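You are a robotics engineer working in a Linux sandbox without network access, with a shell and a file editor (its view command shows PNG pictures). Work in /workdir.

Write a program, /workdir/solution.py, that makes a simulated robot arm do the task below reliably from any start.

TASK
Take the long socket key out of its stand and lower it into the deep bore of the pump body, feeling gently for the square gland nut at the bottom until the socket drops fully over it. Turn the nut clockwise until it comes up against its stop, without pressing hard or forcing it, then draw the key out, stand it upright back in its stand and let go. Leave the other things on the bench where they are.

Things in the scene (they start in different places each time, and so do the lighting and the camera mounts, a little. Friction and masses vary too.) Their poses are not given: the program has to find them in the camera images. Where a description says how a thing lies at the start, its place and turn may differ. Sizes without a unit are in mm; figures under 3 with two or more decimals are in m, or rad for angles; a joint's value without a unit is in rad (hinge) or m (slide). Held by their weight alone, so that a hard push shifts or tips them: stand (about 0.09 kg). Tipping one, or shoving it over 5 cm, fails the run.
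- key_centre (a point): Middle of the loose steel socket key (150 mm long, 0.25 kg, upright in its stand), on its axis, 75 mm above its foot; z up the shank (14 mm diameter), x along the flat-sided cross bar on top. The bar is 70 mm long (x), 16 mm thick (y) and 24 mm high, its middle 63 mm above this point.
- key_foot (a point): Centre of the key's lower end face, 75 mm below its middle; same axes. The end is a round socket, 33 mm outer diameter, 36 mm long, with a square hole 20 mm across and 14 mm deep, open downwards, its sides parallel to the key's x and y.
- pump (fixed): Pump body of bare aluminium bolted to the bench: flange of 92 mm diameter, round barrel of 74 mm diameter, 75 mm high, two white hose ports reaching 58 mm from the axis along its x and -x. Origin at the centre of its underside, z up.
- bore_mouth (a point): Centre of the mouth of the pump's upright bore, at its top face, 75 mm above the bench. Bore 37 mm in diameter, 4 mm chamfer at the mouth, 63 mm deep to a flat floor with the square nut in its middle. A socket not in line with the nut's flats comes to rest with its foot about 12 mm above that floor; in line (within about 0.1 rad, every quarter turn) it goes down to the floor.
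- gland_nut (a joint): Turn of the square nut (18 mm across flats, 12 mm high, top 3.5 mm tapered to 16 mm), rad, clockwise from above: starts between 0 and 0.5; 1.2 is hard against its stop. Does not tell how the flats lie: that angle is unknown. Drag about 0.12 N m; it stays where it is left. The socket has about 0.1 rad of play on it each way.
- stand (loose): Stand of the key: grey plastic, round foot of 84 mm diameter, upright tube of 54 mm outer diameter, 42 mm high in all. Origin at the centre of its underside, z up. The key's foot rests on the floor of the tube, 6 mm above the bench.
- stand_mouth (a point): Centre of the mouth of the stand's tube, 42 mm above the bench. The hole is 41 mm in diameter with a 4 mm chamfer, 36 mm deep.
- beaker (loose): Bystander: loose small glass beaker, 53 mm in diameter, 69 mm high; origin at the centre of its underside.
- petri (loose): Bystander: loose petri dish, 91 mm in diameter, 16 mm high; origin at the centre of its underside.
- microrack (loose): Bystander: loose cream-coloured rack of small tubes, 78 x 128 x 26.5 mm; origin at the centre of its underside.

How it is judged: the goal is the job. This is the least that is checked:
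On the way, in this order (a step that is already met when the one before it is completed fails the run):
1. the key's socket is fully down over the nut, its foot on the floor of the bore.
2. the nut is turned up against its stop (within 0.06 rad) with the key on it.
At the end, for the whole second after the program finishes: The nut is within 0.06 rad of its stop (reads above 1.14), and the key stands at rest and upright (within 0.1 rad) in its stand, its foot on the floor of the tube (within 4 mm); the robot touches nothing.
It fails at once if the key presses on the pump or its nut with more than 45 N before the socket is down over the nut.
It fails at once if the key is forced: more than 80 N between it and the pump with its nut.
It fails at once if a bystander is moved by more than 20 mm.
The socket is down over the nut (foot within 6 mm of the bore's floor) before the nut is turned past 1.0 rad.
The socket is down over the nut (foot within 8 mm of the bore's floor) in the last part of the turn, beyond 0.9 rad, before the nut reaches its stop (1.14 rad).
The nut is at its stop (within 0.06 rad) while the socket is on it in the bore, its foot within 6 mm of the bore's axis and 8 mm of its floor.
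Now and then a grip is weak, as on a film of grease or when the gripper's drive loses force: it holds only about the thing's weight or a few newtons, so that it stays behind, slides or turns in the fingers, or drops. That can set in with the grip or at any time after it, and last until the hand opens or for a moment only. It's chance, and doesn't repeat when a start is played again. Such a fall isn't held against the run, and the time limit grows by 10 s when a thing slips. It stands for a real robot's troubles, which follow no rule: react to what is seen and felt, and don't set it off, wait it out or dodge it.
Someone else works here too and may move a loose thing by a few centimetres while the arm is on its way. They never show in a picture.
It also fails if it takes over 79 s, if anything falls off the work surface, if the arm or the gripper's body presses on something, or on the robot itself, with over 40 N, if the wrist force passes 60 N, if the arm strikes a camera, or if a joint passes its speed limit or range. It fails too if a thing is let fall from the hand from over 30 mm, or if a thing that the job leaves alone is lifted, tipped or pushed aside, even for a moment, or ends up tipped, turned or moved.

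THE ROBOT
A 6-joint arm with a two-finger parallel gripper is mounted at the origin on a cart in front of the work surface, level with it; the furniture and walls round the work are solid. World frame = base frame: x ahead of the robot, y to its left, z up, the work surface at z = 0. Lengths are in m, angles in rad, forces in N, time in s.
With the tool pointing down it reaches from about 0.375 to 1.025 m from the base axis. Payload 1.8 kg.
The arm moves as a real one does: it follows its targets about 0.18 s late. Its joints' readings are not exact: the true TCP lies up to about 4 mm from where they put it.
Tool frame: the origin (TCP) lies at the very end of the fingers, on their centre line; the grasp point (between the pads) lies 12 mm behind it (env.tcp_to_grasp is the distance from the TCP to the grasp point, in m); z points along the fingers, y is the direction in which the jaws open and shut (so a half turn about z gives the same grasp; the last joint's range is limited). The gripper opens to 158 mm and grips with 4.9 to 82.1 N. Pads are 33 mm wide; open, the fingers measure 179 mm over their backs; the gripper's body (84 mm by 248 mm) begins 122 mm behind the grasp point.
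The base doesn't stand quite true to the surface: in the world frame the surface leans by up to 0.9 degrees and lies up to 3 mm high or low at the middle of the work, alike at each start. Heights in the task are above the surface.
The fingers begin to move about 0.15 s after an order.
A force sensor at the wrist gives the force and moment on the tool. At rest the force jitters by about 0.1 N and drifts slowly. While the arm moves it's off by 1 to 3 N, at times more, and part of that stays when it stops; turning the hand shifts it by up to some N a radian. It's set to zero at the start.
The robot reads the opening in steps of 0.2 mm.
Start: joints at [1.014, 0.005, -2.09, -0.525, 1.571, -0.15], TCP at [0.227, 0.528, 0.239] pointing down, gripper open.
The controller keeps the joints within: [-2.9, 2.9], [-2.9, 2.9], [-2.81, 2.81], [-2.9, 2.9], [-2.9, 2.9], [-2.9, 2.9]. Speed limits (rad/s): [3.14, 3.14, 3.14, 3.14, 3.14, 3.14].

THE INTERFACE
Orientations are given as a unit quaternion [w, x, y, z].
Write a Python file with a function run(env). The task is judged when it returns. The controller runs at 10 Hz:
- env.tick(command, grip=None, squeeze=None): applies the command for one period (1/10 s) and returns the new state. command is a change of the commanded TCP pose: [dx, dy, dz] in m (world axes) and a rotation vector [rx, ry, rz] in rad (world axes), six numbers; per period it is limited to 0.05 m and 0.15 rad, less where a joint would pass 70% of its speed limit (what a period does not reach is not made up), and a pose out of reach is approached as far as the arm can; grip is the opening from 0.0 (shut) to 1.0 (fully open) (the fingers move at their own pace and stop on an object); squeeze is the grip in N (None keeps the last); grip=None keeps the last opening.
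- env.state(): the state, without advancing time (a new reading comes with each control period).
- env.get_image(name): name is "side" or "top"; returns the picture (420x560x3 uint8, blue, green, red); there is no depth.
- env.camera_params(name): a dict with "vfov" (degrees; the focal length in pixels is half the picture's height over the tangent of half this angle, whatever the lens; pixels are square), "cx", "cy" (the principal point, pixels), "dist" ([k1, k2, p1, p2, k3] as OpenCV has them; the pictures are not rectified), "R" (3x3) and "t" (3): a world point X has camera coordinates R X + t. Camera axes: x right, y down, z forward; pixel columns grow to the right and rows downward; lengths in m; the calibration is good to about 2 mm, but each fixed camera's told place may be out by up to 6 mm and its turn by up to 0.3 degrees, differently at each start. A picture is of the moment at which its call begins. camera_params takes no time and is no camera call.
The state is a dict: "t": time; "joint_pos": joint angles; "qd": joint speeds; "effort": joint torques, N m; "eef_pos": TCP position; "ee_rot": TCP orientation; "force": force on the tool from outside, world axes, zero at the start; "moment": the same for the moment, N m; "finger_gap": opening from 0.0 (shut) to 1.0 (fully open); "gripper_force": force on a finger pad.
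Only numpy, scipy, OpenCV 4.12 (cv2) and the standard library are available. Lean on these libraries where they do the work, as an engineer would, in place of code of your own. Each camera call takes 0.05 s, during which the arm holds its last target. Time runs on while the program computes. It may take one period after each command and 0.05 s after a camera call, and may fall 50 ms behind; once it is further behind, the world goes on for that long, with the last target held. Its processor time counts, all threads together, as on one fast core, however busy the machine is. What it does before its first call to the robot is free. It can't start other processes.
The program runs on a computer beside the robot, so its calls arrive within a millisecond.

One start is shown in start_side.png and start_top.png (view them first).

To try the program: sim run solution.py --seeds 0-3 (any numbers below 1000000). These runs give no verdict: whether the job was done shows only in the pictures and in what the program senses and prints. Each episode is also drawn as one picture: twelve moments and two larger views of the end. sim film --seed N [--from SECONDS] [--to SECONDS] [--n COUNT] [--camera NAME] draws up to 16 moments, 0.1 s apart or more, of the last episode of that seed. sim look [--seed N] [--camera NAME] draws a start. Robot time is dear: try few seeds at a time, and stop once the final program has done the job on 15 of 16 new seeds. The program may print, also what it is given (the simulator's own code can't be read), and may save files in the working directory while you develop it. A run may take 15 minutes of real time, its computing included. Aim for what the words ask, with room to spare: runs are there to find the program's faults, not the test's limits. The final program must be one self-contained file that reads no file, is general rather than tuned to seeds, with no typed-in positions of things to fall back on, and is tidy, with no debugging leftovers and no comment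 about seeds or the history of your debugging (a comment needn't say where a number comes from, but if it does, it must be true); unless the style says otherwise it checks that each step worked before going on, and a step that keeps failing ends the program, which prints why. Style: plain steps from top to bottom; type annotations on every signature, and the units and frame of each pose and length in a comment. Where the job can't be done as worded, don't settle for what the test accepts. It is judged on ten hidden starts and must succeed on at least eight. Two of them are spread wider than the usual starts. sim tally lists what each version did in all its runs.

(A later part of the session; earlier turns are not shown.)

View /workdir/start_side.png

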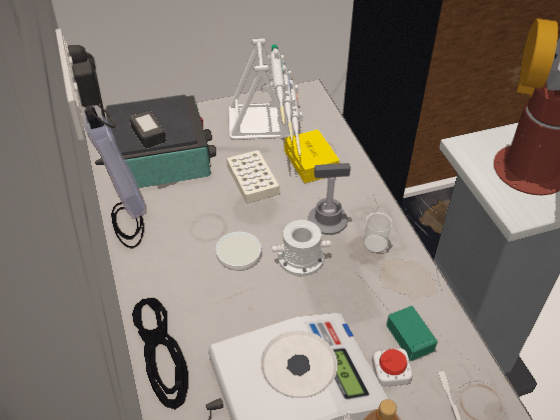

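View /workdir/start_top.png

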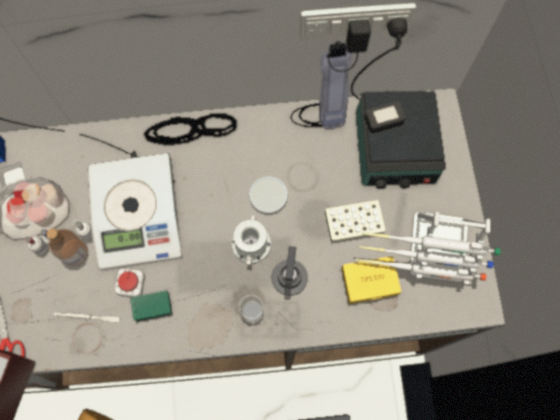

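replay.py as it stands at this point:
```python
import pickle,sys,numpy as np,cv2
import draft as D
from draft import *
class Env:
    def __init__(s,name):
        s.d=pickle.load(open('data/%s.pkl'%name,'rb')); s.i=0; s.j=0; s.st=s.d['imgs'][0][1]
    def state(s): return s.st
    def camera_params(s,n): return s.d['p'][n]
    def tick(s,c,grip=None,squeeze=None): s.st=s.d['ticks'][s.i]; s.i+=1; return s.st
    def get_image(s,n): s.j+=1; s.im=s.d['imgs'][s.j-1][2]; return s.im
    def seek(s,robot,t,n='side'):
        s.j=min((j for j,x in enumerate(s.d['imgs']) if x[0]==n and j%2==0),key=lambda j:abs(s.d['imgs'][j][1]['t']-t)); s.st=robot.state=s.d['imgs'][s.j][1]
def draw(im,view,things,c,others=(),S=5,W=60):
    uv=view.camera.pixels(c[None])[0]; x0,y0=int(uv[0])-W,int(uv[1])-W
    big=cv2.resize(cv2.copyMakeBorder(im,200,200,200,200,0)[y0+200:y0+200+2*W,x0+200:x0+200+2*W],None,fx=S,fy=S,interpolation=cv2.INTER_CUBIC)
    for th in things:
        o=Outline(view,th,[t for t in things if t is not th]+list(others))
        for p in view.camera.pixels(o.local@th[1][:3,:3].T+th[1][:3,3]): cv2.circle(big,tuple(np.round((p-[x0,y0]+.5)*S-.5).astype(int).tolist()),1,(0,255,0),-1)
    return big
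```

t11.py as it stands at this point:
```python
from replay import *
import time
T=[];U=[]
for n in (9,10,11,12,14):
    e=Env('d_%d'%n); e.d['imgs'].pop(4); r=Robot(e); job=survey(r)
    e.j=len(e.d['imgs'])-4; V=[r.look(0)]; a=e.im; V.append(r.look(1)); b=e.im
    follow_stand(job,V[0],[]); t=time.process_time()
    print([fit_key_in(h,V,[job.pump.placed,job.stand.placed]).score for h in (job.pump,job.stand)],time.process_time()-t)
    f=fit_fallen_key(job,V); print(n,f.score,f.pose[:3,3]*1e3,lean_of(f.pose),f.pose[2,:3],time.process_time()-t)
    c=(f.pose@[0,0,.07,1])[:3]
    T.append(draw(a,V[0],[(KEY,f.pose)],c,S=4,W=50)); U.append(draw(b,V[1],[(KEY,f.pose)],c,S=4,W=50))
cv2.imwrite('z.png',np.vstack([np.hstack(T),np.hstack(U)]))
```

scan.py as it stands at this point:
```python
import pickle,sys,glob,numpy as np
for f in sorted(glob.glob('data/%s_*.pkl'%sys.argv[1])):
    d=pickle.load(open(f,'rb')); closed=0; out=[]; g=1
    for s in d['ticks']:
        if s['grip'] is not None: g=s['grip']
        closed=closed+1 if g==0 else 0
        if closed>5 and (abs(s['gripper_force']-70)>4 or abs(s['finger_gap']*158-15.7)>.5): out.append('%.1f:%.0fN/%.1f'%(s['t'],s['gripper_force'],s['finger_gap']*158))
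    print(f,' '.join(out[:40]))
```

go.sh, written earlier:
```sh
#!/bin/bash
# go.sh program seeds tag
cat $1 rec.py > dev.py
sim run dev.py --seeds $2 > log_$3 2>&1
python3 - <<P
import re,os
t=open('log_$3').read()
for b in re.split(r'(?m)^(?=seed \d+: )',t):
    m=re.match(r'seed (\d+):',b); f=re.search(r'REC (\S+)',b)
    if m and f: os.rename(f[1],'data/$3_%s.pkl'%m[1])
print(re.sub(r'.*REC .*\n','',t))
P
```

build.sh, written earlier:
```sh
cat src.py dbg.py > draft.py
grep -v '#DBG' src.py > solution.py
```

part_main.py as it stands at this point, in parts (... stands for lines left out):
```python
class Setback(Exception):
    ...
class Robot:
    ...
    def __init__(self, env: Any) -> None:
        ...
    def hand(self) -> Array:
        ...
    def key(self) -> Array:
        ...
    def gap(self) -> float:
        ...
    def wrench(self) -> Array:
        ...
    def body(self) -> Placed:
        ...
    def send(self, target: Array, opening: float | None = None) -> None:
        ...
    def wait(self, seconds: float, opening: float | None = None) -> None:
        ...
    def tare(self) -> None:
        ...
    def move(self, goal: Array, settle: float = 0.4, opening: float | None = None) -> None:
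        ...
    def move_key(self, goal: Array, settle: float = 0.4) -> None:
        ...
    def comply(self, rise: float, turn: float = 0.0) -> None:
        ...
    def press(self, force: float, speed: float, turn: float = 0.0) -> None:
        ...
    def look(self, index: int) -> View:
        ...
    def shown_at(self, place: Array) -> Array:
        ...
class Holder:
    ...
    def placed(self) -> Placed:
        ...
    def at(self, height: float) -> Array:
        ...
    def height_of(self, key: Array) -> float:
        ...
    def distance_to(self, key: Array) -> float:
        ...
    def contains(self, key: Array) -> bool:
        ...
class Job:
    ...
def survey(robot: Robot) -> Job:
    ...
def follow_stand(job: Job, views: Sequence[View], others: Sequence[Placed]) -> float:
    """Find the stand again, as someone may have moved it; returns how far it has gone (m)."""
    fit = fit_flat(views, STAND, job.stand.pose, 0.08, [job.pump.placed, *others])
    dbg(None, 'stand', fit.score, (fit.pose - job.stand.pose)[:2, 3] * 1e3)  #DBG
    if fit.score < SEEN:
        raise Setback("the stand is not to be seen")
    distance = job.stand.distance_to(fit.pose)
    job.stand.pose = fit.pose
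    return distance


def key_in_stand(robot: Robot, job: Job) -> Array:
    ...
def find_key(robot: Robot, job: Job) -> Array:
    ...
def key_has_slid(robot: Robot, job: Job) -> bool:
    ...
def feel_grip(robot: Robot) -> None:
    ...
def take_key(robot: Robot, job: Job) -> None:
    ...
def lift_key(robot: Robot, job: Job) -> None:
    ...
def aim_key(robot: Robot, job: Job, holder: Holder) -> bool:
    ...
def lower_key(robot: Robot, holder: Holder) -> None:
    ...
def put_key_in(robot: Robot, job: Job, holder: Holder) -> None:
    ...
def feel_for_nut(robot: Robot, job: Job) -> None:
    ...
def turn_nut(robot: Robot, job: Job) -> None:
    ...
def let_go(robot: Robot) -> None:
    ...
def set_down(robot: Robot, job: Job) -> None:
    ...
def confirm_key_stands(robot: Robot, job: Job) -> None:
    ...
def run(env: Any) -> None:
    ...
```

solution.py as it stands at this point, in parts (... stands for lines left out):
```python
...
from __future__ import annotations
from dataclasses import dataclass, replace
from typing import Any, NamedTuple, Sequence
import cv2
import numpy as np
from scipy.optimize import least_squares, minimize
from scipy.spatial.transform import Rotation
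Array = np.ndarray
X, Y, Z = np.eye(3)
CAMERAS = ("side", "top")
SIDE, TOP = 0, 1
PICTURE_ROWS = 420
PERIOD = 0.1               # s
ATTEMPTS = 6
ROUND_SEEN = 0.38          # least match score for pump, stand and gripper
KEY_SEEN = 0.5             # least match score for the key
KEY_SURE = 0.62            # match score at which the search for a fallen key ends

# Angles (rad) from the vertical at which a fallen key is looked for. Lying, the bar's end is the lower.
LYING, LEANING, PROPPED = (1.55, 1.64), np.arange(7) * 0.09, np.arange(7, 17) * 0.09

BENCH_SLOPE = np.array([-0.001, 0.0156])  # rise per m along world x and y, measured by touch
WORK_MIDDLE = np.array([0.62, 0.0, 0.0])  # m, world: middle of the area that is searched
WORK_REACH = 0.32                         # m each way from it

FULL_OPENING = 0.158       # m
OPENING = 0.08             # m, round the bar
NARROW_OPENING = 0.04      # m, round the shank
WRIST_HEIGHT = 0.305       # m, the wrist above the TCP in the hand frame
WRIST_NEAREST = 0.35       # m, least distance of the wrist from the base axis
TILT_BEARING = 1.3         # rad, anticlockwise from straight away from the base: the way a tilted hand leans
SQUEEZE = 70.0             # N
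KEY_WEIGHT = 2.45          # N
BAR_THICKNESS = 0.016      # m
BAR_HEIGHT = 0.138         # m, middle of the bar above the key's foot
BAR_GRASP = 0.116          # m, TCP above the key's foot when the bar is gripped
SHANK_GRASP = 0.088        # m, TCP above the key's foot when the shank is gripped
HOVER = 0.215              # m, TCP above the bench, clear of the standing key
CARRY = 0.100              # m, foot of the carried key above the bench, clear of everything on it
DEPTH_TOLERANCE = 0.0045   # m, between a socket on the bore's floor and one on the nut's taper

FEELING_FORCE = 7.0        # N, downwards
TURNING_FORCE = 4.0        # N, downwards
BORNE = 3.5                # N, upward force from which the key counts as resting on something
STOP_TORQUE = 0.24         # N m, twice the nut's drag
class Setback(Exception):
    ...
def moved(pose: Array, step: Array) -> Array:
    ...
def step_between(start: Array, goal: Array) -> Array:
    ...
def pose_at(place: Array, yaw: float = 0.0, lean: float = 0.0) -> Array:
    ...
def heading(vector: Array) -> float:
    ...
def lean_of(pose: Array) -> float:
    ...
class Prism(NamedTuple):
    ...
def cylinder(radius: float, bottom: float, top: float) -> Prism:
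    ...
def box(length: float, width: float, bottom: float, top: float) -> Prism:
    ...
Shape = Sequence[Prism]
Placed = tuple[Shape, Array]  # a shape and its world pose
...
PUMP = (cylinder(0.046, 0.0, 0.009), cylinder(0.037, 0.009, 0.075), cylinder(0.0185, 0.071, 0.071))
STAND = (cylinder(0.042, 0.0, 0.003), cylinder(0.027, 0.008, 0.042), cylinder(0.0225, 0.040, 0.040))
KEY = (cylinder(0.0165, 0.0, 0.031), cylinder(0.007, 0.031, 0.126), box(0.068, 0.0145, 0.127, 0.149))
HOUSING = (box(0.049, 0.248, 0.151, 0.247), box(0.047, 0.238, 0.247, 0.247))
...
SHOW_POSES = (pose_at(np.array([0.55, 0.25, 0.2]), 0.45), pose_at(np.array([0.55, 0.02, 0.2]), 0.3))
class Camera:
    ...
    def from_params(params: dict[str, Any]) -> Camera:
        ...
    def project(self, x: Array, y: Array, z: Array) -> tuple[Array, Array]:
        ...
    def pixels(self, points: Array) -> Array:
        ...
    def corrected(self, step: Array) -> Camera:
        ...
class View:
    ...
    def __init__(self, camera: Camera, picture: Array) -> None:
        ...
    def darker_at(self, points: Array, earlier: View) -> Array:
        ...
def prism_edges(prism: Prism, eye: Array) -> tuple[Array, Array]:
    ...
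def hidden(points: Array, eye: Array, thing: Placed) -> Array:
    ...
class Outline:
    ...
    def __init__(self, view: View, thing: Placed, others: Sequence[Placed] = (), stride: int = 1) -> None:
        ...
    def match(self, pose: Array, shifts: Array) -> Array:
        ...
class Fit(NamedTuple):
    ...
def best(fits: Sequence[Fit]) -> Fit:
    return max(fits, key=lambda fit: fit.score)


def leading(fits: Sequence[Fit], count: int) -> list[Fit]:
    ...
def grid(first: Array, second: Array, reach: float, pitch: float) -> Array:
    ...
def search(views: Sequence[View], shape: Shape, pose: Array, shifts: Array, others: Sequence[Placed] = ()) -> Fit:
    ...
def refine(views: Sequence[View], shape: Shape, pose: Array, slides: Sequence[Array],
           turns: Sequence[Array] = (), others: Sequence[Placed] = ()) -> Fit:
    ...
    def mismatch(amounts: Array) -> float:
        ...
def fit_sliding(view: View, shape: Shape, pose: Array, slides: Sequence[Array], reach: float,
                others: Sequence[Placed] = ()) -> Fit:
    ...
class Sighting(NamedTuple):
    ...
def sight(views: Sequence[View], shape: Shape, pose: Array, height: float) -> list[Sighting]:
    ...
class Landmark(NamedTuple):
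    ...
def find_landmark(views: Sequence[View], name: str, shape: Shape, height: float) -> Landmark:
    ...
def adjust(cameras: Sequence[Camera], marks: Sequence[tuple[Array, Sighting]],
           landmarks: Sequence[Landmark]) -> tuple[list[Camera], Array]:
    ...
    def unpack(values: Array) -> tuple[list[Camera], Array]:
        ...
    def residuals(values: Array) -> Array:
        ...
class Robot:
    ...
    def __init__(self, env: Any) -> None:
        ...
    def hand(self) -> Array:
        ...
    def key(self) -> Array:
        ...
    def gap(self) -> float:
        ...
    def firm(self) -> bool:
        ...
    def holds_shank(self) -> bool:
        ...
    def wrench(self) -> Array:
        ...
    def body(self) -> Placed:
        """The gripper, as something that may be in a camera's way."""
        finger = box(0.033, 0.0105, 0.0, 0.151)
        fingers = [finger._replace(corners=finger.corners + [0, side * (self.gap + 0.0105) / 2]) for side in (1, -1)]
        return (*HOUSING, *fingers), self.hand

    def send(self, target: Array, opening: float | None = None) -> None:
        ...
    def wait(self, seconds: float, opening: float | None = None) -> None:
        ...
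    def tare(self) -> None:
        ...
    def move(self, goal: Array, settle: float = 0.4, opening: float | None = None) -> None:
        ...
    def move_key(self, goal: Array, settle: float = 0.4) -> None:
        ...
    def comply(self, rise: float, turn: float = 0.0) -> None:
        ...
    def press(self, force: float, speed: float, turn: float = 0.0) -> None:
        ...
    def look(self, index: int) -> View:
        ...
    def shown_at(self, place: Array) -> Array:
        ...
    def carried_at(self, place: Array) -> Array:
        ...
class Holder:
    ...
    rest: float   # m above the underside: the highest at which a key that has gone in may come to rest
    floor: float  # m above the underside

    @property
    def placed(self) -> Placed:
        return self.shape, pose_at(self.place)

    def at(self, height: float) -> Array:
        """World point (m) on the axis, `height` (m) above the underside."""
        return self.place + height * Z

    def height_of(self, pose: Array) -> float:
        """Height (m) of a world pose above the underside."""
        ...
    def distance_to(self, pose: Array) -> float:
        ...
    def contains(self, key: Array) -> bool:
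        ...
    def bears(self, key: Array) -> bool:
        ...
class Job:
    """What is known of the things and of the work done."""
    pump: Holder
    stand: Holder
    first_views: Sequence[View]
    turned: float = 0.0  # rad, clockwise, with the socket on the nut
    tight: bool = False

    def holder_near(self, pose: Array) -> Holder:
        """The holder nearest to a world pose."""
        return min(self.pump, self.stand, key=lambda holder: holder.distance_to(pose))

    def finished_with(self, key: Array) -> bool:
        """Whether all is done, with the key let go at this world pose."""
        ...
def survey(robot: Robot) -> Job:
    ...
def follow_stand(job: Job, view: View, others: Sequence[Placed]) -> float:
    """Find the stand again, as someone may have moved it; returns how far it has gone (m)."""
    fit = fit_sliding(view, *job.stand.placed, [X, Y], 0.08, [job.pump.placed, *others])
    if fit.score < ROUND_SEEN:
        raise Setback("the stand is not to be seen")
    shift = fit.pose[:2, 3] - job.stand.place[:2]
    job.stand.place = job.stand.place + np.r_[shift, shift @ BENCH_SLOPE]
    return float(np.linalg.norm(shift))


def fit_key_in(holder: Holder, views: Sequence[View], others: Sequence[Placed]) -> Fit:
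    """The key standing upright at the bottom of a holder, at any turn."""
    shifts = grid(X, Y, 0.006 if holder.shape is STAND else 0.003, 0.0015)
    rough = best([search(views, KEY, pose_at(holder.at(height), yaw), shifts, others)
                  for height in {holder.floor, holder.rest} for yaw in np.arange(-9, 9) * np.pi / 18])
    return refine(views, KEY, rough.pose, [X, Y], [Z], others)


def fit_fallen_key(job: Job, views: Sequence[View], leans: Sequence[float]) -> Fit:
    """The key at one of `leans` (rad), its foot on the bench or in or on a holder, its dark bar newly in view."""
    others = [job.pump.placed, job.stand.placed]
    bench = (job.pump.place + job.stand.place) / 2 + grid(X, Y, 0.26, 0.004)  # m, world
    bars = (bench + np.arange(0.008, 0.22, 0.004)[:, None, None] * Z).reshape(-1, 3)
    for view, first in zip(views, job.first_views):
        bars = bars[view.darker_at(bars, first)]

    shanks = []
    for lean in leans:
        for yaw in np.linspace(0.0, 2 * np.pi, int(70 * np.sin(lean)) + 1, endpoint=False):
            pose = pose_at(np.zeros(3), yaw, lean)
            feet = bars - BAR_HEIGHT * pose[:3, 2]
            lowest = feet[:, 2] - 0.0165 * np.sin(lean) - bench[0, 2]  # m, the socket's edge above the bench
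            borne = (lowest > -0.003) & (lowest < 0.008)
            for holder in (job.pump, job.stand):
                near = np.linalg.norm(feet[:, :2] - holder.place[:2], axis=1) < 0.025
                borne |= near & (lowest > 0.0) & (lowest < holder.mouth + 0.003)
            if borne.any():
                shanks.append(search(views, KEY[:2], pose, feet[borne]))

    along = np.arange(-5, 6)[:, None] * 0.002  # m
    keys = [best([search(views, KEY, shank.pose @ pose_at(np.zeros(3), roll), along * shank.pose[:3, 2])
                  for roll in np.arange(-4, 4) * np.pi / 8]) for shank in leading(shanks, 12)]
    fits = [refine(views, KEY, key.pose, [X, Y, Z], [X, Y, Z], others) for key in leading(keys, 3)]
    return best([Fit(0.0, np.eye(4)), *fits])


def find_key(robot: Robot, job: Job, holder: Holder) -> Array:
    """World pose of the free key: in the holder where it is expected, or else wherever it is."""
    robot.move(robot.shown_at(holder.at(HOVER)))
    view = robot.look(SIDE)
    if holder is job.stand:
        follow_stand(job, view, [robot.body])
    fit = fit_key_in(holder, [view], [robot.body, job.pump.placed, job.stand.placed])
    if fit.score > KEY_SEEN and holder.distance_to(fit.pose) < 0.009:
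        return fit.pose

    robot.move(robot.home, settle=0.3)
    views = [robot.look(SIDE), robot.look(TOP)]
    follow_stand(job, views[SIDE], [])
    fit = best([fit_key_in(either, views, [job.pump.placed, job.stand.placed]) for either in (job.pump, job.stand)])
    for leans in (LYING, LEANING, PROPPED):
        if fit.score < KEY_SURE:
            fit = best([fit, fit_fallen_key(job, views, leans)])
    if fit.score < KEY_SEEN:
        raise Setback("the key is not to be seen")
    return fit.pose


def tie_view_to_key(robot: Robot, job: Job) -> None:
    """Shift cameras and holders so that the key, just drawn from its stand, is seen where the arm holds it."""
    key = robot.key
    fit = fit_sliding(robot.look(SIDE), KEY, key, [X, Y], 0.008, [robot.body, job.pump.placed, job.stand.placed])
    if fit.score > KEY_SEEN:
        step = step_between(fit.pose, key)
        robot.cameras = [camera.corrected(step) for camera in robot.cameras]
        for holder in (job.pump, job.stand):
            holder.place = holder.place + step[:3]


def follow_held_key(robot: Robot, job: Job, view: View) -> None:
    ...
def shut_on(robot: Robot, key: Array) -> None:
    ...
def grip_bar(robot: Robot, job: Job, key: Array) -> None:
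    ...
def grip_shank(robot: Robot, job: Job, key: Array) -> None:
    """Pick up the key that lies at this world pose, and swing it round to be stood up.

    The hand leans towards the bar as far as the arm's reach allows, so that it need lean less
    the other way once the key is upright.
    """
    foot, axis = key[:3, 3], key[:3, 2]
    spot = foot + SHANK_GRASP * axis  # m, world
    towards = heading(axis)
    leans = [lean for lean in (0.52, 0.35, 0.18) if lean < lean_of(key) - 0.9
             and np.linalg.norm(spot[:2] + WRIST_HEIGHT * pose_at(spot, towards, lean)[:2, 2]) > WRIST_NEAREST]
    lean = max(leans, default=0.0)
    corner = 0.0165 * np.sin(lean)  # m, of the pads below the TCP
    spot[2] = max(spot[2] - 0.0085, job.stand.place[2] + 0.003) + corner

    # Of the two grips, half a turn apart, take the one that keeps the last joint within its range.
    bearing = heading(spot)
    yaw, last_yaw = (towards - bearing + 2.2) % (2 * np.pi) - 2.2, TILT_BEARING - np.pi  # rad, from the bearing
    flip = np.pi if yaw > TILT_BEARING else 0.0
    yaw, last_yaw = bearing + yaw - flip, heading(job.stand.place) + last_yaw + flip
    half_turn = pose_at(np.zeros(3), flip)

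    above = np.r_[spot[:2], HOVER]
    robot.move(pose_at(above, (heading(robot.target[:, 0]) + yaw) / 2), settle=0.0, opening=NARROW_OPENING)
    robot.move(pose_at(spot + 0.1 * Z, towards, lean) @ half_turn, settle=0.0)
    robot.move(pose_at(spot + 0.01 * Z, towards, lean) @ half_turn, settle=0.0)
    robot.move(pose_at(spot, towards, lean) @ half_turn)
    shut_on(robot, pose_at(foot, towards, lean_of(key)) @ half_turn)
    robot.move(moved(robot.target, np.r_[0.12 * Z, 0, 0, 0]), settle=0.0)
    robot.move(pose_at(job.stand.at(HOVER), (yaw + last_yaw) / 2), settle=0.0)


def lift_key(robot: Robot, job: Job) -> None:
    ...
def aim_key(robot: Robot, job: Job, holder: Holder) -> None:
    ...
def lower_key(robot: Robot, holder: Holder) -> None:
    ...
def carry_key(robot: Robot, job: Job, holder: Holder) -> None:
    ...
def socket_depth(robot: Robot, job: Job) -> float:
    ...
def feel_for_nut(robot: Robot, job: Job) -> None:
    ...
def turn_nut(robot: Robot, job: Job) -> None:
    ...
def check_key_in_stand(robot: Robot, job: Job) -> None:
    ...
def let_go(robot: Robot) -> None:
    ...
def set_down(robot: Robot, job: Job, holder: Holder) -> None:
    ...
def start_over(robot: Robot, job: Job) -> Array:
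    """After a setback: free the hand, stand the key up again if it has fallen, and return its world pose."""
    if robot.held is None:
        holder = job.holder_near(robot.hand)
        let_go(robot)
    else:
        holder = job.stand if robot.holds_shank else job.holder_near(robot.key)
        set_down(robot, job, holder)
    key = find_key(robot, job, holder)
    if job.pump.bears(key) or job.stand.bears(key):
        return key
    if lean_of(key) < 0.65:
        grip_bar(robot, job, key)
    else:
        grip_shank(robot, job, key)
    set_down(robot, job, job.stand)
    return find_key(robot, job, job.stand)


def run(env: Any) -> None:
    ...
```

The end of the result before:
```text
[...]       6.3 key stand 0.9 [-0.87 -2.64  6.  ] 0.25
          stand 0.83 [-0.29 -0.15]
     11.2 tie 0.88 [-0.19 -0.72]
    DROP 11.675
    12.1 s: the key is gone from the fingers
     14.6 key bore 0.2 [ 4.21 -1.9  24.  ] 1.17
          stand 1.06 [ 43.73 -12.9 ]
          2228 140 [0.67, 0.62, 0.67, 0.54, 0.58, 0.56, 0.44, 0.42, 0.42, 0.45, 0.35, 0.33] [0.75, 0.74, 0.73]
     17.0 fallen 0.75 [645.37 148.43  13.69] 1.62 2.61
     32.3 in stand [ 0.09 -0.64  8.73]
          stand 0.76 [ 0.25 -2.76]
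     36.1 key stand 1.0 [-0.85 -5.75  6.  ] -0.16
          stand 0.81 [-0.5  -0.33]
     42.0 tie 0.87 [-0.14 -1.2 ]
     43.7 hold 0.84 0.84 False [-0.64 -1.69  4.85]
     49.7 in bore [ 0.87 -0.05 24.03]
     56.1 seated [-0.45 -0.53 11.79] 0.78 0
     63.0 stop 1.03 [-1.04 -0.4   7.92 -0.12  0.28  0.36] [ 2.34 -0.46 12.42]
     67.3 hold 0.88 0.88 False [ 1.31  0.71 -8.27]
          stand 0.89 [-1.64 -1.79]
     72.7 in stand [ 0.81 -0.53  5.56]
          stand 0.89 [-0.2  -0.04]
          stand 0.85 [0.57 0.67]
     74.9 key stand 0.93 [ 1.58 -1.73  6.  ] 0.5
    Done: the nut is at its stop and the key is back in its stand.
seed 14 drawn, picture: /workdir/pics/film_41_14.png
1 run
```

```bash
cd /workdir; sim film --seed 9 --from 12.5 --to 35 --n 16; python3 - <<'E'
import pickle,cv2,numpy as np
A=[];B=[]
for s,t in ((9,16.5),(10,17)):
    d=pickle.load(open('data/d_%d.pkl'%s,'rb')); g=lambda n:min([x for x in d['imgs'] if x[0]==n],key=lambda x:abs(x[1]['t']-t-1))[2]
    A.append(cv2.resize(g('side')[150:360,220:440],None,fx=2.5,fy=2.5,interpolation=cv2.INTER_CUBIC))
    A.append(cv2.resize(g('top')[150:360,150:370],None,fx=2.5,fy=2.5,interpolation=cv2.INTER_CUBIC))
cv2.imwrite('z.png',np.hstack(A))
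E
ls -t pics | head -1
```

View /workdir/z.png

```text
picture: /workdir/pics/part_0_9.png
part_0_9.png
```

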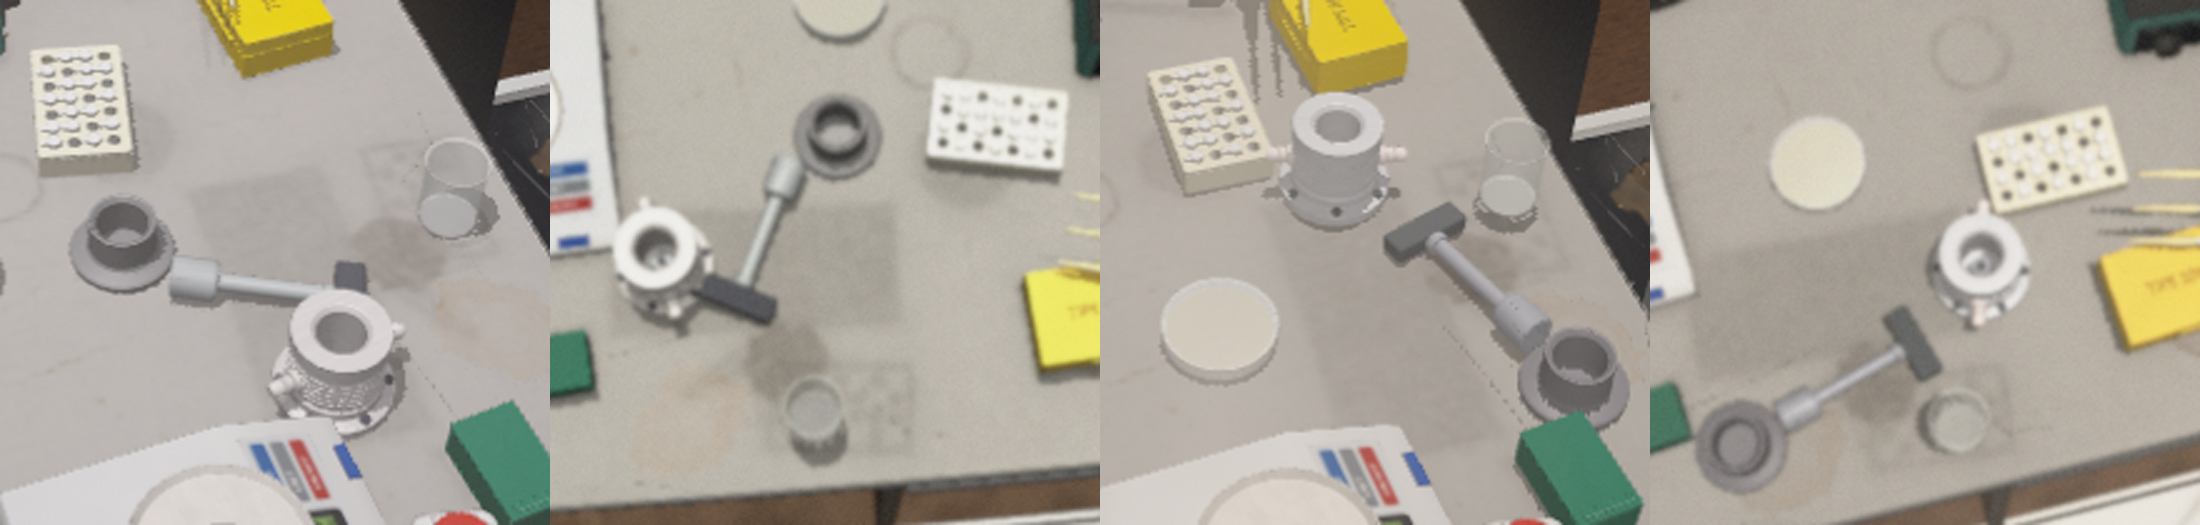

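```bash
cd /workdir; python3 - <<'E'
exec(open('ed.py').read())
cut("def fit_fallen_key","def find_key",'''def fit_fallen_key(job: Job, views: Sequence[View], leans: Sequence[float]) -> Fit:
    """The key at one of `leans` (rad), its foot on the bench or in or on a holder, its dark bar newly in view."""
    others = [job.pump.placed, job.stand.placed]
    middle = (job.pump.place + job.stand.place) / 2  # m, world, on the bench
    bars = (middle + grid(X, Y, 0.26, 0.004) + np.arange(0.008, 0.22, 0.004)[:, None, None] * Z).reshape(-1, 3)
    bars = bars[views[TOP].darker_at(bars, job.first_views[TOP])]
    bars = bars[views[SIDE].darker_at(bars, job.first_views[SIDE])
                | hidden(bars, views[SIDE].camera.eye, job.pump.placed)]

    def clearance(feet: Array, lean: float) -> Array:
        """Height (m) above the bench of the socket's lowest edge, for these world places (m) of the foot."""
        return feet[..., 2] - SOCKET_RADIUS * np.sin(lean) - middle[2]

    shanks = []
    for lean in leans:
        for yaw in np.linspace(0.0, 2 * np.pi, int(70 * np.sin(lean)) + 1, endpoint=False):
            pose = pose_at(np.zeros(3), yaw, lean)
            feet = bars - BAR_HEIGHT * pose[:3, 2]
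            highest = np.full(len(feet), 0.008)  # m
            for holder in (job.pump, job.stand):
                highest[np.linalg.norm(feet[:, :2] - holder.place[:2], axis=1) < 0.025] = holder.mouth + 0.003
            borne = (clearance(feet, lean) > -0.003) & (clearance(feet, lean) < highest)
            if borne.any():
                shanks.append(search(views, KEY[:2], pose, feet[borne]))

    along = np.arange(-5, 6)[:, None] * 0.002  # m
    keys = [best([search(views, KEY, shank.pose @ pose_at(np.zeros(3), roll), along * shank.pose[:3, 2], others)
                  for roll in np.arange(-4, 4) * np.pi / 8]) for shank in leading(shanks, 12)]
    fits = [refine(views, KEY, key.pose, [X, Y, Z], [X, Y, Z], others) for key in leading(keys, 4)]
    dbg(None, len(bars), len(shanks), [round(f.score, 2) for f in keys], [(round(f.score, 2), round(lean_of(f.pose), 2), round(float(f.pose[2,3]), 4)) for f in fits])  #DBG
    possible = [fit for fit in fits if clearance(fit.pose[:3, 3], lean_of(fit.pose)) > -0.004]
    return best([Fit(0.0, np.eye(4)), *possible])


''')
rep("BAR_THICKNESS = 0.016 ","SOCKET_RADIUS = 0.0165     # m\nBAR_THICKNESS = 0.016 ")
rep("corner = 0.0165 * np.sin(lean)","corner = PAD_WIDTH / 2 * np.sin(lean)")
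rep("finger = box(0.033,","finger = box(PAD_WIDTH,")
rep("OPENING = 0.08  ","PAD_WIDTH = 0.033          # m\nOPENING = 0.08  ")
cut("def find_key","def tie_view",'''def search_for_key(robot: Robot, job: Job) -> Array:
    """World pose of a key that is not where it was expected, from both cameras with the arm out of their way."""
    robot.move(robot.home, settle=0.3)
    views = [robot.look(SIDE), robot.look(TOP)]
    job.stand.move_to(find_landmark(views, "stand", STAND, 0.0).place)
    follow_stand(job, views[SIDE], [])
    fit = best([fit_key_in(holder, views, [job.pump.placed, job.stand.placed]) for holder in (job.pump, job.stand)])
    for leans in (LYING, LEANING, PROPPED):
        if fit.score < KEY_SURE:
            fit = best([fit, fit_fallen_key(job, views, leans)])
    dbg(robot, 'fallen', fit.score, fit.pose[:3, 3] * 1e3, lean_of(fit.pose), heading(fit.pose[:, 2]))  #DBG
    if fit.score < KEY_SEEN:
        raise Setback("the key is not to be seen")
    return fit.pose


def find_key(robot: Robot, job: Job, holder: Holder) -> Array:
    """World pose of the free key: in the holder where it is expected, or else wherever it is."""
    robot.move(robot.shown_at(holder.at(HOVER)))
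    view = robot.look(SIDE)
    if holder is job.stand:
        try:
            follow_stand(job, view, [robot.body])
        except Setback:
            return search_for_key(robot, job)
    fit = fit_key_in(holder, [view], [robot.body, job.pump.placed, job.stand.placed])
    dbg(robot, 'key', holder.name, fit.score, (fit.pose[:3, 3] - holder.place) * 1e3, heading(fit.pose[:, 0]))  #DBG
    if fit.score > KEY_SEEN and holder.distance_to(fit.pose) < 0.009:
        return fit.pose
    return search_for_key(robot, job)


''')
rep('''    shift = fit.pose[:2, 3] - job.stand.place[:2]
    job.stand.place = job.stand.place + np.r_[shift, shift @ BENCH_SLOPE]
    return float(np.linalg.norm(shift))
''','''    distance = job.stand.distance_to(fit.pose)
    job.stand.move_to(fit.pose[:3, 3])
    return distance
''')
rep('''    def at(self''','''    def move_to(self, place: Array) -> None:
        """Note that the holder now stands on the bench below or above this world point (m)."""
        shift = place[:2] - self.place[:2]
        self.place = self.place + np.r_[shift, shift @ BENCH_SLOPE]

    def at(self''')
save()
E
sh build.sh; cat > t11.py <<'E'
from replay import *
import time
for n in (9,10,11,14):
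    e=Env('d_%d'%n); e.d['imgs'].pop(4); r=Robot(e); job=survey(r)
    e.j=[j for j,x in enumerate(e.d['imgs']) if x[0]=='top' and x[1]['t']>13][0]-2
    r.move=lambda *a,**k:None; t=time.process_time(); search_for_key(r,job); print(time.process_time()-t)
E
OMP_NUM_THREADS=1 python3 t11.py | grep -v '\[\['
```

```text
  4.8 survey 4 [556.77 214.74   1.03] [660.34  56.74  -1.54]
      stand 1.05 [2.32 2.8 ]
      1525 140 [0.6, 0.61, 0.54, 0.49, 0.5, 0.58, 0.46, 0.41, 0.37, 0.36, 0.37, 0.29] [(0.68, 1.62, 0.0186), (0.68, 1.68, 0.0259), (0.61, 1.55, 0.0172), (0.66, 1.57, 0.0173)]
  4.8 fallen 0.68 [644.09  94.26  25.94] 1.68 2.73
2.8555252380000002
  4.8 survey 4 [537.4   -5.5   -2.01] [498.76 111.76  -0.14]
      stand 0.89 [2.6  5.84]
      3556 140 [0.49, 0.4, 0.45, 0.41, 0.3, 0.33, 0.33, 0.31, 0.3, 0.3, 0.31, 0.26] [(0.66, 1.63, 0.0212), (0.49, 1.64, 0.0217), (0.76, 1.67, 0.0225), (0.44, 1.65, 0.0174)]
  4.8 fallen 0.76 [444.77 203.63  22.49] 1.67 -1.27
3.1143055239999997
  4.9 survey 4 [ 600.62 -113.04   -5.72] [534.64 153.7   -1.49]
      stand 0.88 [3.31 2.18]
      850 140 [0.64, 0.48, 0.6, 0.52, 0.4, 0.31, 0.3, 0.44, 0.26, 0.41, 0.43, 0.24] [(0.78, 1.67, 0.0185), (0.77, 1.69, 0.0213), (0.65, 1.63, 0.0161), (0.62, 1.63, 0.0145)]
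  4.9 fallen 0.78 [550.17  81.6   18.47] 1.67 -1.49
2.669320547
  4.9 survey 4 [477.85 112.46  -0.71] [627.76  77.68  -1.4 ]
      stand 1.06 [3.22 4.5 ]
      2232 140 [0.66, 0.62, 0.67, 0.54, 0.56, 0.58, 0.44, 0.42, 0.42, 0.46, 0.35, 0.34] [(0.74, 1.59, 0.0195), (0.75, 1.61, 0.0136), (0.72, 1.59, 0.0092), (0.69, 1.54, 0.012)]
  4.9 fallen 0.75 [644.85 147.47  13.63] 1.61 2.61
2.5791343750000006
```

```bash
cd /workdir; python3 - <<'E'
exec(open('ed.py').read())
cut("def fit_fallen_key","    def clearance",'''def bar_places(job: Job, views: Sequence[View]) -> Array:
    """World points (m) where a fallen key's bar may be: newly dark in both views, or behind the pump."""
    bench = (job.pump.place + job.stand.place) / 2 + grid(X, Y, 0.26, 0.004)
    places = (bench + np.arange(0.008, 0.22, 0.004)[:, None, None] * Z).reshape(-1, 3)
    places = places[views[TOP].darker_at(places, job.first_views[TOP])]
    return places[views[SIDE].darker_at(places, job.first_views[SIDE])
                  | hidden(places, views[SIDE].camera.eye, job.pump.placed)]


def fit_lying_key(job: Job, views: Sequence[View], bars: Array) -> Fit:
    """The key flat on the bench, the middle of its bar at one of `bars` (m, world)."""
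    bars = bars[bars[:, 2] < (job.pump.place[2] + job.stand.place[2]) / 2 + 0.010]
    poses = [pose_at(np.zeros(3), yaw, FLAT) @ pose_at(-BAR_HEIGHT * Z, np.pi / 2) for yaw in np.arange(90) * np.pi / 45]
    rough = [search(views, KEY, pose, bars) for pose in poses if len(bars)]
    others = [job.pump.placed, job.stand.placed]
    return best([refine(views, KEY, fit.pose, [X, Y], [Z], others) for fit in leading(rough, 3)])


def fit_leaning_key(job: Job, views: Sequence[View], bars: Array, leans: Array) -> Fit:
    """The key at one of `leans` (rad), its foot on the bench or a holder and its bar at one of `bars` (m, world)."""
    others = [job.pump.placed, job.stand.placed]

''')
rep(" - middle[2]"," - (job.pump.place[2] + job.stand.place[2]) / 2")
rep('''    possible = [fit for fit in fits if clearance(fit.pose[:3, 3], lean_of(fit.pose)) > -0.004]
    return best([Fit(0.0, np.eye(4)), *possible])''','''    return best([fit for fit in fits if clearance(fit.pose[:3, 3], lean_of(fit.pose)) > -0.004])''')
rep("return max(fits, key=lambda fit: fit.score)","return max(fits, key=lambda fit: fit.score, default=Fit(0.0, np.eye(4)))")
rep('''    for leans in (LYING, LEANING, PROPPED):
        if fit.score < KEY_SURE:
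            fit = best([fit, fit_fallen_key(job, views, leans)])
''','''    bars = bar_places(job, views)
    fit = best([fit, fit_lying_key(job, views, bars)])
    for leans in (np.arange(0.0, STEEP, 0.09), np.arange(FLAT, STEEP, -0.09)):
        if fit.score < KEY_SURE:
            fit = best([fit, fit_leaning_key(job, views, bars, leans)])
''')
cut("\n# Angles (rad) from the vertical","\nBENCH_SLOPE","")
rep("HOVER = 0.215 ","FLAT = 1.64                # rad from the vertical, of a lying key: its bar's end is the lower\nSTEEP = 0.65               # rad from the vertical, up to which the key can be gripped by its bar\nHOVER = 0.215 ")
rep("lean_of(key) < 0.65","lean_of(key) < STEEP")
save()
E
sh build.sh; OMP_NUM_THREADS=1 python3 t11.py | grep -v '\[\['
```

```text
  4.8 survey 4 [556.77 214.74   1.03] [660.34  56.74  -1.54]
      stand 1.05 [2.32 2.8 ]
  4.8 fallen 0.65 [642.53  87.93  17.21] 1.64 2.7
2.055998614
  4.8 survey 4 [537.4   -5.5   -2.01] [498.76 111.76  -0.14]
      stand 0.89 [2.6  5.84]
  4.8 fallen 0.79 [442.41 202.43  17.55] 1.64 -1.26
1.4517520659999996
  4.9 survey 4 [ 600.62 -113.04   -5.72] [534.64 153.7   -1.49]
      stand 0.88 [3.31 2.18]
  4.9 fallen 0.76 [549.93  81.43  13.94] 1.64 -1.49
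1.348696478
  4.9 survey 4 [477.85 112.46  -0.71] [627.76  77.68  -1.4 ]
      stand 1.06 [3.22 4.5 ]
  4.9 fallen 0.78 [646.27 149.68  16.36] 1.64 2.63
1.18806761
```

```bash
cd /workdir; python3 - <<'E'
exec(open('ed.py').read())
rep('''    bars = bars[bars[:, 2] < (job.pump.place[2] + job.stand.place[2]) / 2 + 0.010]
''','''    height = job.bench + BAR_THICKNESS / 2  # m, world
    bars = bars[bars[:, 2] < height + 0.002] * [1, 1, 0] + height * Z
''')
rep(" - (job.pump.place[2] + job.stand.place[2]) / 2"," - job.bench")
rep("job.stand.place[2] + 0.003","job.bench + 0.003")
rep('''    def holder_near(''','''    @property
    def bench(self) -> float:
        """World z (m) of the bench between pump and stand."""
        return float(self.pump.place[2] + self.stand.place[2]) / 2

    def holder_near(''')
save()
E
sh build.sh; ./go.sh draft.py 20-27 e | grep -v '\[\['; python3 scan.py e | cut -c1-200
```

```text
seed 20: ran (42.4 s, 0.1 s of it while the program computed)
  peaks (forces smoothed over 0.04 s; joint_speed as a share of its limit): {'wrist_N': 8.4, 'joint_speed': 0.33}
  printed:
      4.8 survey 4 [598.41  76.63  -2.02] [473.19  73.63  -1.94]
          stand 0.79 [ 0.68 -0.08]
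      6.2 key stand 0.99 [-1.48 -3.84  6.  ] 0.12
          stand 0.83 [-0.09 -0.14]
     11.1 tie 0.84 [ 0.18 -0.27]
     12.4 hold 0.67 0.67 False [-0.72  0.42 13.73]
     18.6 in bore [ 0.75 -0.26 23.54]
     21.1 seated [ 0.35 -0.64 15.41] 0.33 0
     29.4 stop 1.2 [-0.74  2.2  10.84  0.87  0.53  0.39] [-1.88 -0.15 11.92]
     33.5 hold 0.83 0.83 False [-1.27 -0.09 13.96]
          stand 0.88 [-0.67  0.48]
     38.8 in stand [ 0.94 -0.51  6.06]
          stand 0.83 [ 0.19 -0.22]
          stand 0.78 [-0.21 -0.01]
     41.0 key stand 0.97 [ 1.05 -1.25  6.  ] 0.31
    Done: the nut is at its stop and the key is back in its stand.
seed 21: ran (45.02 s, 0.12 s of it while the program computed)
  peaks (forces smoothed over 0.04 s; joint_speed as a share of its limit): {'wrist_N': 10.28, 'joint_speed': 0.27}
  printed:
      4.8 survey 4 [575.03 -42.02  -1.45] [533.6  146.08   1.52]
          stand 0.86 [0.3 0.5]
      6.3 key stand 1.06 [-0.97 -2.33  6.  ] 0.22
          stand 1.0 [ 0.22 -0.41]
     11.1 tie 1.06 [0.03 0.22]
     12.7 hold 0.83 0.84 False [-2.18 -0.13 16.91]
     19.2 in bore [ 0.37 -1.04 20.85]
     24.0 seated [ 0.19 -0.89 12.12] 0.15 1
     32.0 stop 1.16 [-1.58  0.68  8.21  0.5   0.69  0.34] [-1.13 -0.5  12.12]
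     36.1 hold 1.07 1.07 False [-0.99 -0.   12.34]
          stand 0.92 [-0.76  0.43]
     41.4 in stand [ 0.74 -0.22  6.01]
          stand 0.93 [ 0.13 -0.03]
          stand 0.86 [-0.01 -0.  ]
     43.6 key stand 1.04 [ 0.96 -0.6   6.  ] 0.3
    Done: the nut is at its stop and the key is back in its stand.
seed 22: ran (49.69 s, 0.29 s of it while the program computed)
  peaks (forces smoothed over 0.04 s; joint_speed as a share of its limit): {'wrist_N': 13.46, 'joint_speed': 0.37}
  printed:
      4.9 survey 4 [537.55 221.37   1.91] [509.19  34.79  -0.97]
          stand 0.85 [ 0.04 -0.62]
      6.1 key stand 0.95 [-0.99 -1.69  6.  ] 0.19
          stand 0.92 [-0.61  0.12]
    8.7 s: the grip is too weak to draw the key out
          stand 0.84 [ 0.52 -0.09]
     10.8 key stand 0.95 [-0.64 -1.59  6.  ] 0.2
          stand 0.92 [-0.69 -0.02]
     15.7 tie 0.89 [-0.16  1.19]
     17.3 hold 0.8 0.8 False [0.09 1.48 4.29]
     23.4 in bore [ 0.73 -0.04 23.57]
     27.9 seated [-0.1  -0.71 11.82] 0.69 0
     36.5 stop 1.24 [-3.29  0.39  5.91 -0.04  1.34  0.28] [-1.49 -0.65 13.15]
     40.7 hold 0.94 0.94 False [-0.64 -0.12  9.74]
          stand 0.89 [0.68 0.63]
     46.0 in stand [ 0.75 -0.59  5.96]
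          stand 0.86 [-0.37 -0.21]
          stand 0.84 [ 0.45 -0.61]
     48.2 key stand 0.99 [ 0.84 -0.3   6.  ] 0.34
    Done: the nut is at its stop and the key is back in its stand.
seed 23: ran (44.38 s, 0.18 s of it while the program computed)
  peaks (forces smoothed over 0.04 s; joint_speed as a share of its limit): {'wrist_N': 9.04, 'joint_speed': 0.4}
  printed:
      4.8 survey 4 [600.19 -99.17  -2.02] [551.43 145.84   1.85]
          stand 0.57 [ 0.42 -0.33]
      6.3 key stand 0.85 [-0.19  3.78  6.  ] -0.55
          stand 0.67 [-0.08  0.97]
     12.6 tie 0.54 [1.79 1.82]
     14.4 hold 0.59 0.59 False [-3.67 -0.42 24.87]
     22.4 in bore [ 0.44 -0.32 12.  ]
     22.4 seated [ 0.44 -0.32 12.  ] 0.0 0
     30.4 stop 1.16 [-6.67 -2.31  7.77 -0.63  2.24  0.34] [ 2.52  1.49 12.04]
     34.8 hold 0.73 0.72 False [-3.44 -1.71 19.93]
          stand 0.74 [0.6  4.78]
     35.5 hold 0.68 0.67 False [-3.17 -1.14 24.9 ]
          stand 0.74 [0.1  0.11]
     40.8 in stand [0.58 0.   5.99]
          stand 0.64 [ 0.21 -4.27]
          stand 0.56 [0.03 0.15]
     43.0 key stand 0.88 [0.26 3.07 6.  ] 0.33
    Done: the nut is at its stop and the key is back in its stand.
seed 24: ran (40.67 s, 0.17 s of it while the program computed)
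  peaks (forces smoothed over 0.04 s; joint_speed as a share of its limit): {'wrist_N': 18.64, 'joint_speed': 0.45}
  printed:
      4.9 survey 4 [538.4  179.68   1.37] [579.19  24.4   -1.1 ]
          stand 0.89 [ 0.56 -0.17]
      6.0 key stand 0.83 [-1.8  -2.95  6.  ] 0.16
          stand 0.95 [0. 0.]
     11.0 tie 0.7 [ 0.19 -0.13]
     12.6 hold 0.8 0.8 False [-1.03 -0.05 17.75]
     18.6 in bore [ 0.17 -0.32 23.68]
     21.3 seated [-0.35 -0.55 12.05] 0.21 0
     27.7 stop 0.97 [-4.15 -1.04 11.62 -0.48  1.63  0.37] [-2.5  -0.62 11.95]
     31.8 hold 0.73 0.73 False [-1.55  0.1  14.8 ]
          stand 0.94 [-0.27 -0.18]
     37.1 in stand [ 0.74 -0.56  6.07]
          stand 0.93 [0.14 0.12]
          stand 0.88 [-0.02  0.3 ]
     39.3 key stand 0.84 [ 0.17 -2.07  6.  ] 0.39
    Done: the nut is at its stop and the key is back in its stand.
seed 25: ran (45.47 s, 0.07 s of it while the program computed)
  peaks (forces smoothed over 0.04 s; joint_speed as a share of its limit): {'wrist_N': 15.16, 'joint_speed': 0.24}
  printed:
      4.8 survey 4 [515.3  -69.01  -3.27] [501.2  194.78   0.86]
          stand 0.7 [4.13 1.74]
      6.5 key stand 0.99 [-2.45 -2.87  6.  ] 0.04
          stand 0.78 [0.19 0.07]
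     11.5 tie 0.76 [-1.3  -0.17]
     13.3 hold 0.83 0.82 False [-0.38  1.44 12.87]
     19.5 in bore [ 0.84 -0.88 23.83]
     23.2 seated [-0.38 -0.63 12.26] 0.51 0
     32.1 stop 1.27 [-5.08  0.16  3.69  0.1   1.94  0.32] [-1.09 -1.81 12.18]
     36.5 hold 0.8 0.8 False [-1.01 -0.18 17.36]
          stand 0.83 [-0.2  -0.16]
     41.9 in stand [ 0.3  -0.21  6.03]
          stand 0.75 [0.07 0.49]
          stand 0.69 [0.9  0.08]
     44.1 key stand 1.0 [ 0.68 -1.03  6.  ] 0.23
    Done: the nut is at its stop and the key is back in its stand.
seed 26: ran (45.42 s, 0.12 s of it while the program computed)
  peaks (forces smoothed over 0.04 s; joint_speed as a share of its limit): {'wrist_N': 10.84, 'joint_speed': 0.2}
  printed:
      4.8 survey 4 [466.69 -18.89  -1.82] [593.35 131.46   0.4 ]
          stand 0.9 [-0.15 -0.33]
      6.3 key stand 0.95 [-0.97 -2.48  6.  ] 0.21
          stand 0.99 [-0.05 -0.17]
     11.2 tie 0.87 [-0.13 -0.56]
     12.9 hold 0.98 0.98 False [-1.63 -1.41 12.07]
     19.0 in bore [ 0.47 -1.   24.08]
     23.6 seated [-0.2  -0.69 12.4 ] 0.75 0
     32.2 stop 1.24 [ 3.6   0.38 -6.79  0.09 -1.43  0.26] [-2.87 -2.26 12.97]
     36.5 hold 0.9 0.9 False [-0.9   0.12 10.6 ]
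          stand 0.97 [-0.23  0.44]
     41.8 in stand [ 0.66 -0.38  6.05]
          stand 1.01 [-0.17 -0.44]
          stand 0.91 [-0.01  0.21]
     44.0 key stand 0.88 [ 0.85 -0.53  6.  ] 0.36
    Done: the nut is at its stop and the key is back in its stand.
seed 27: ran (43.87 s, 0.17 s of it while the program computed)
  peaks (forces smoothed over 0.04 s; joint_speed as a share of its limit): {'wrist_N': 15.41, 'joint_speed': 0.39}
  printed:
      4.8 survey 4 [575.17 204.93  -0.12] [519.61  55.21  -2.4 ]
          stand 0.75 [0.63 0.4 ]
      6.0 key stand 0.94 [-1.13 -2.71  6.  ] 0.15
          stand 0.75 [ 0.25 -0.38]
     10.9 tie 0.91 [-0.54 -0.92]
     12.5 hold 0.65 0.65 False [-0.04  0.43  6.23]
     18.7 in bore [ 0.38 -0.29 23.65]
     22.6 seated [-0.31 -0.28 11.98] 0.51 0
     30.7 stop 1.18 [-5.08  0.15  5.63 -0.01  1.84  0.31] [-1.88 -0.8  11.87]
     34.8 hold 0.96 0.96 False [-0.78  0.13 13.26]
          stand 0.82 [-0.9   0.91]
     40.3 in stand [ 0.51 -0.39  6.07]
          stand 0.76 [ 0.07 -0.72]
          stand 0.74 [-0.02  0.04]
     42.5 key stand 0.97 [1.09 0.18 6.  ] 0.32
    Done: the nut is at its stop and the key is back in its stand.
seed 20 drawn, picture: /workdir/pics/film_49_20.png
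seed 21 drawn, picture: /workdir/pics/film_49_21.png
seed 22 drawn, picture: /workdir/pics/film_49_22.png
seed 23 drawn, picture: /workdir/pics/film_49_23.png
seed 24 drawn, picture: /workdir/pics/film_49_24.png
seed 25 drawn, picture: /workdir/pics/film_49_25.png
seed 26 drawn, picture: /workdir/pics/film_49_26.png
seed 27 drawn, picture: /workdir/pics/film_49_27.png
8 run

data/e_20.pkl 
data/e_21.pkl 
data/e_22.pkl 8.6:66N/15.7 8.7:58N/15.7 8.8:57N/15.7
data/e_23.pkl 
data/e_24.pkl 
data/e_25.pkl 
data/e_26.pkl 
data/e_27.pkl
```

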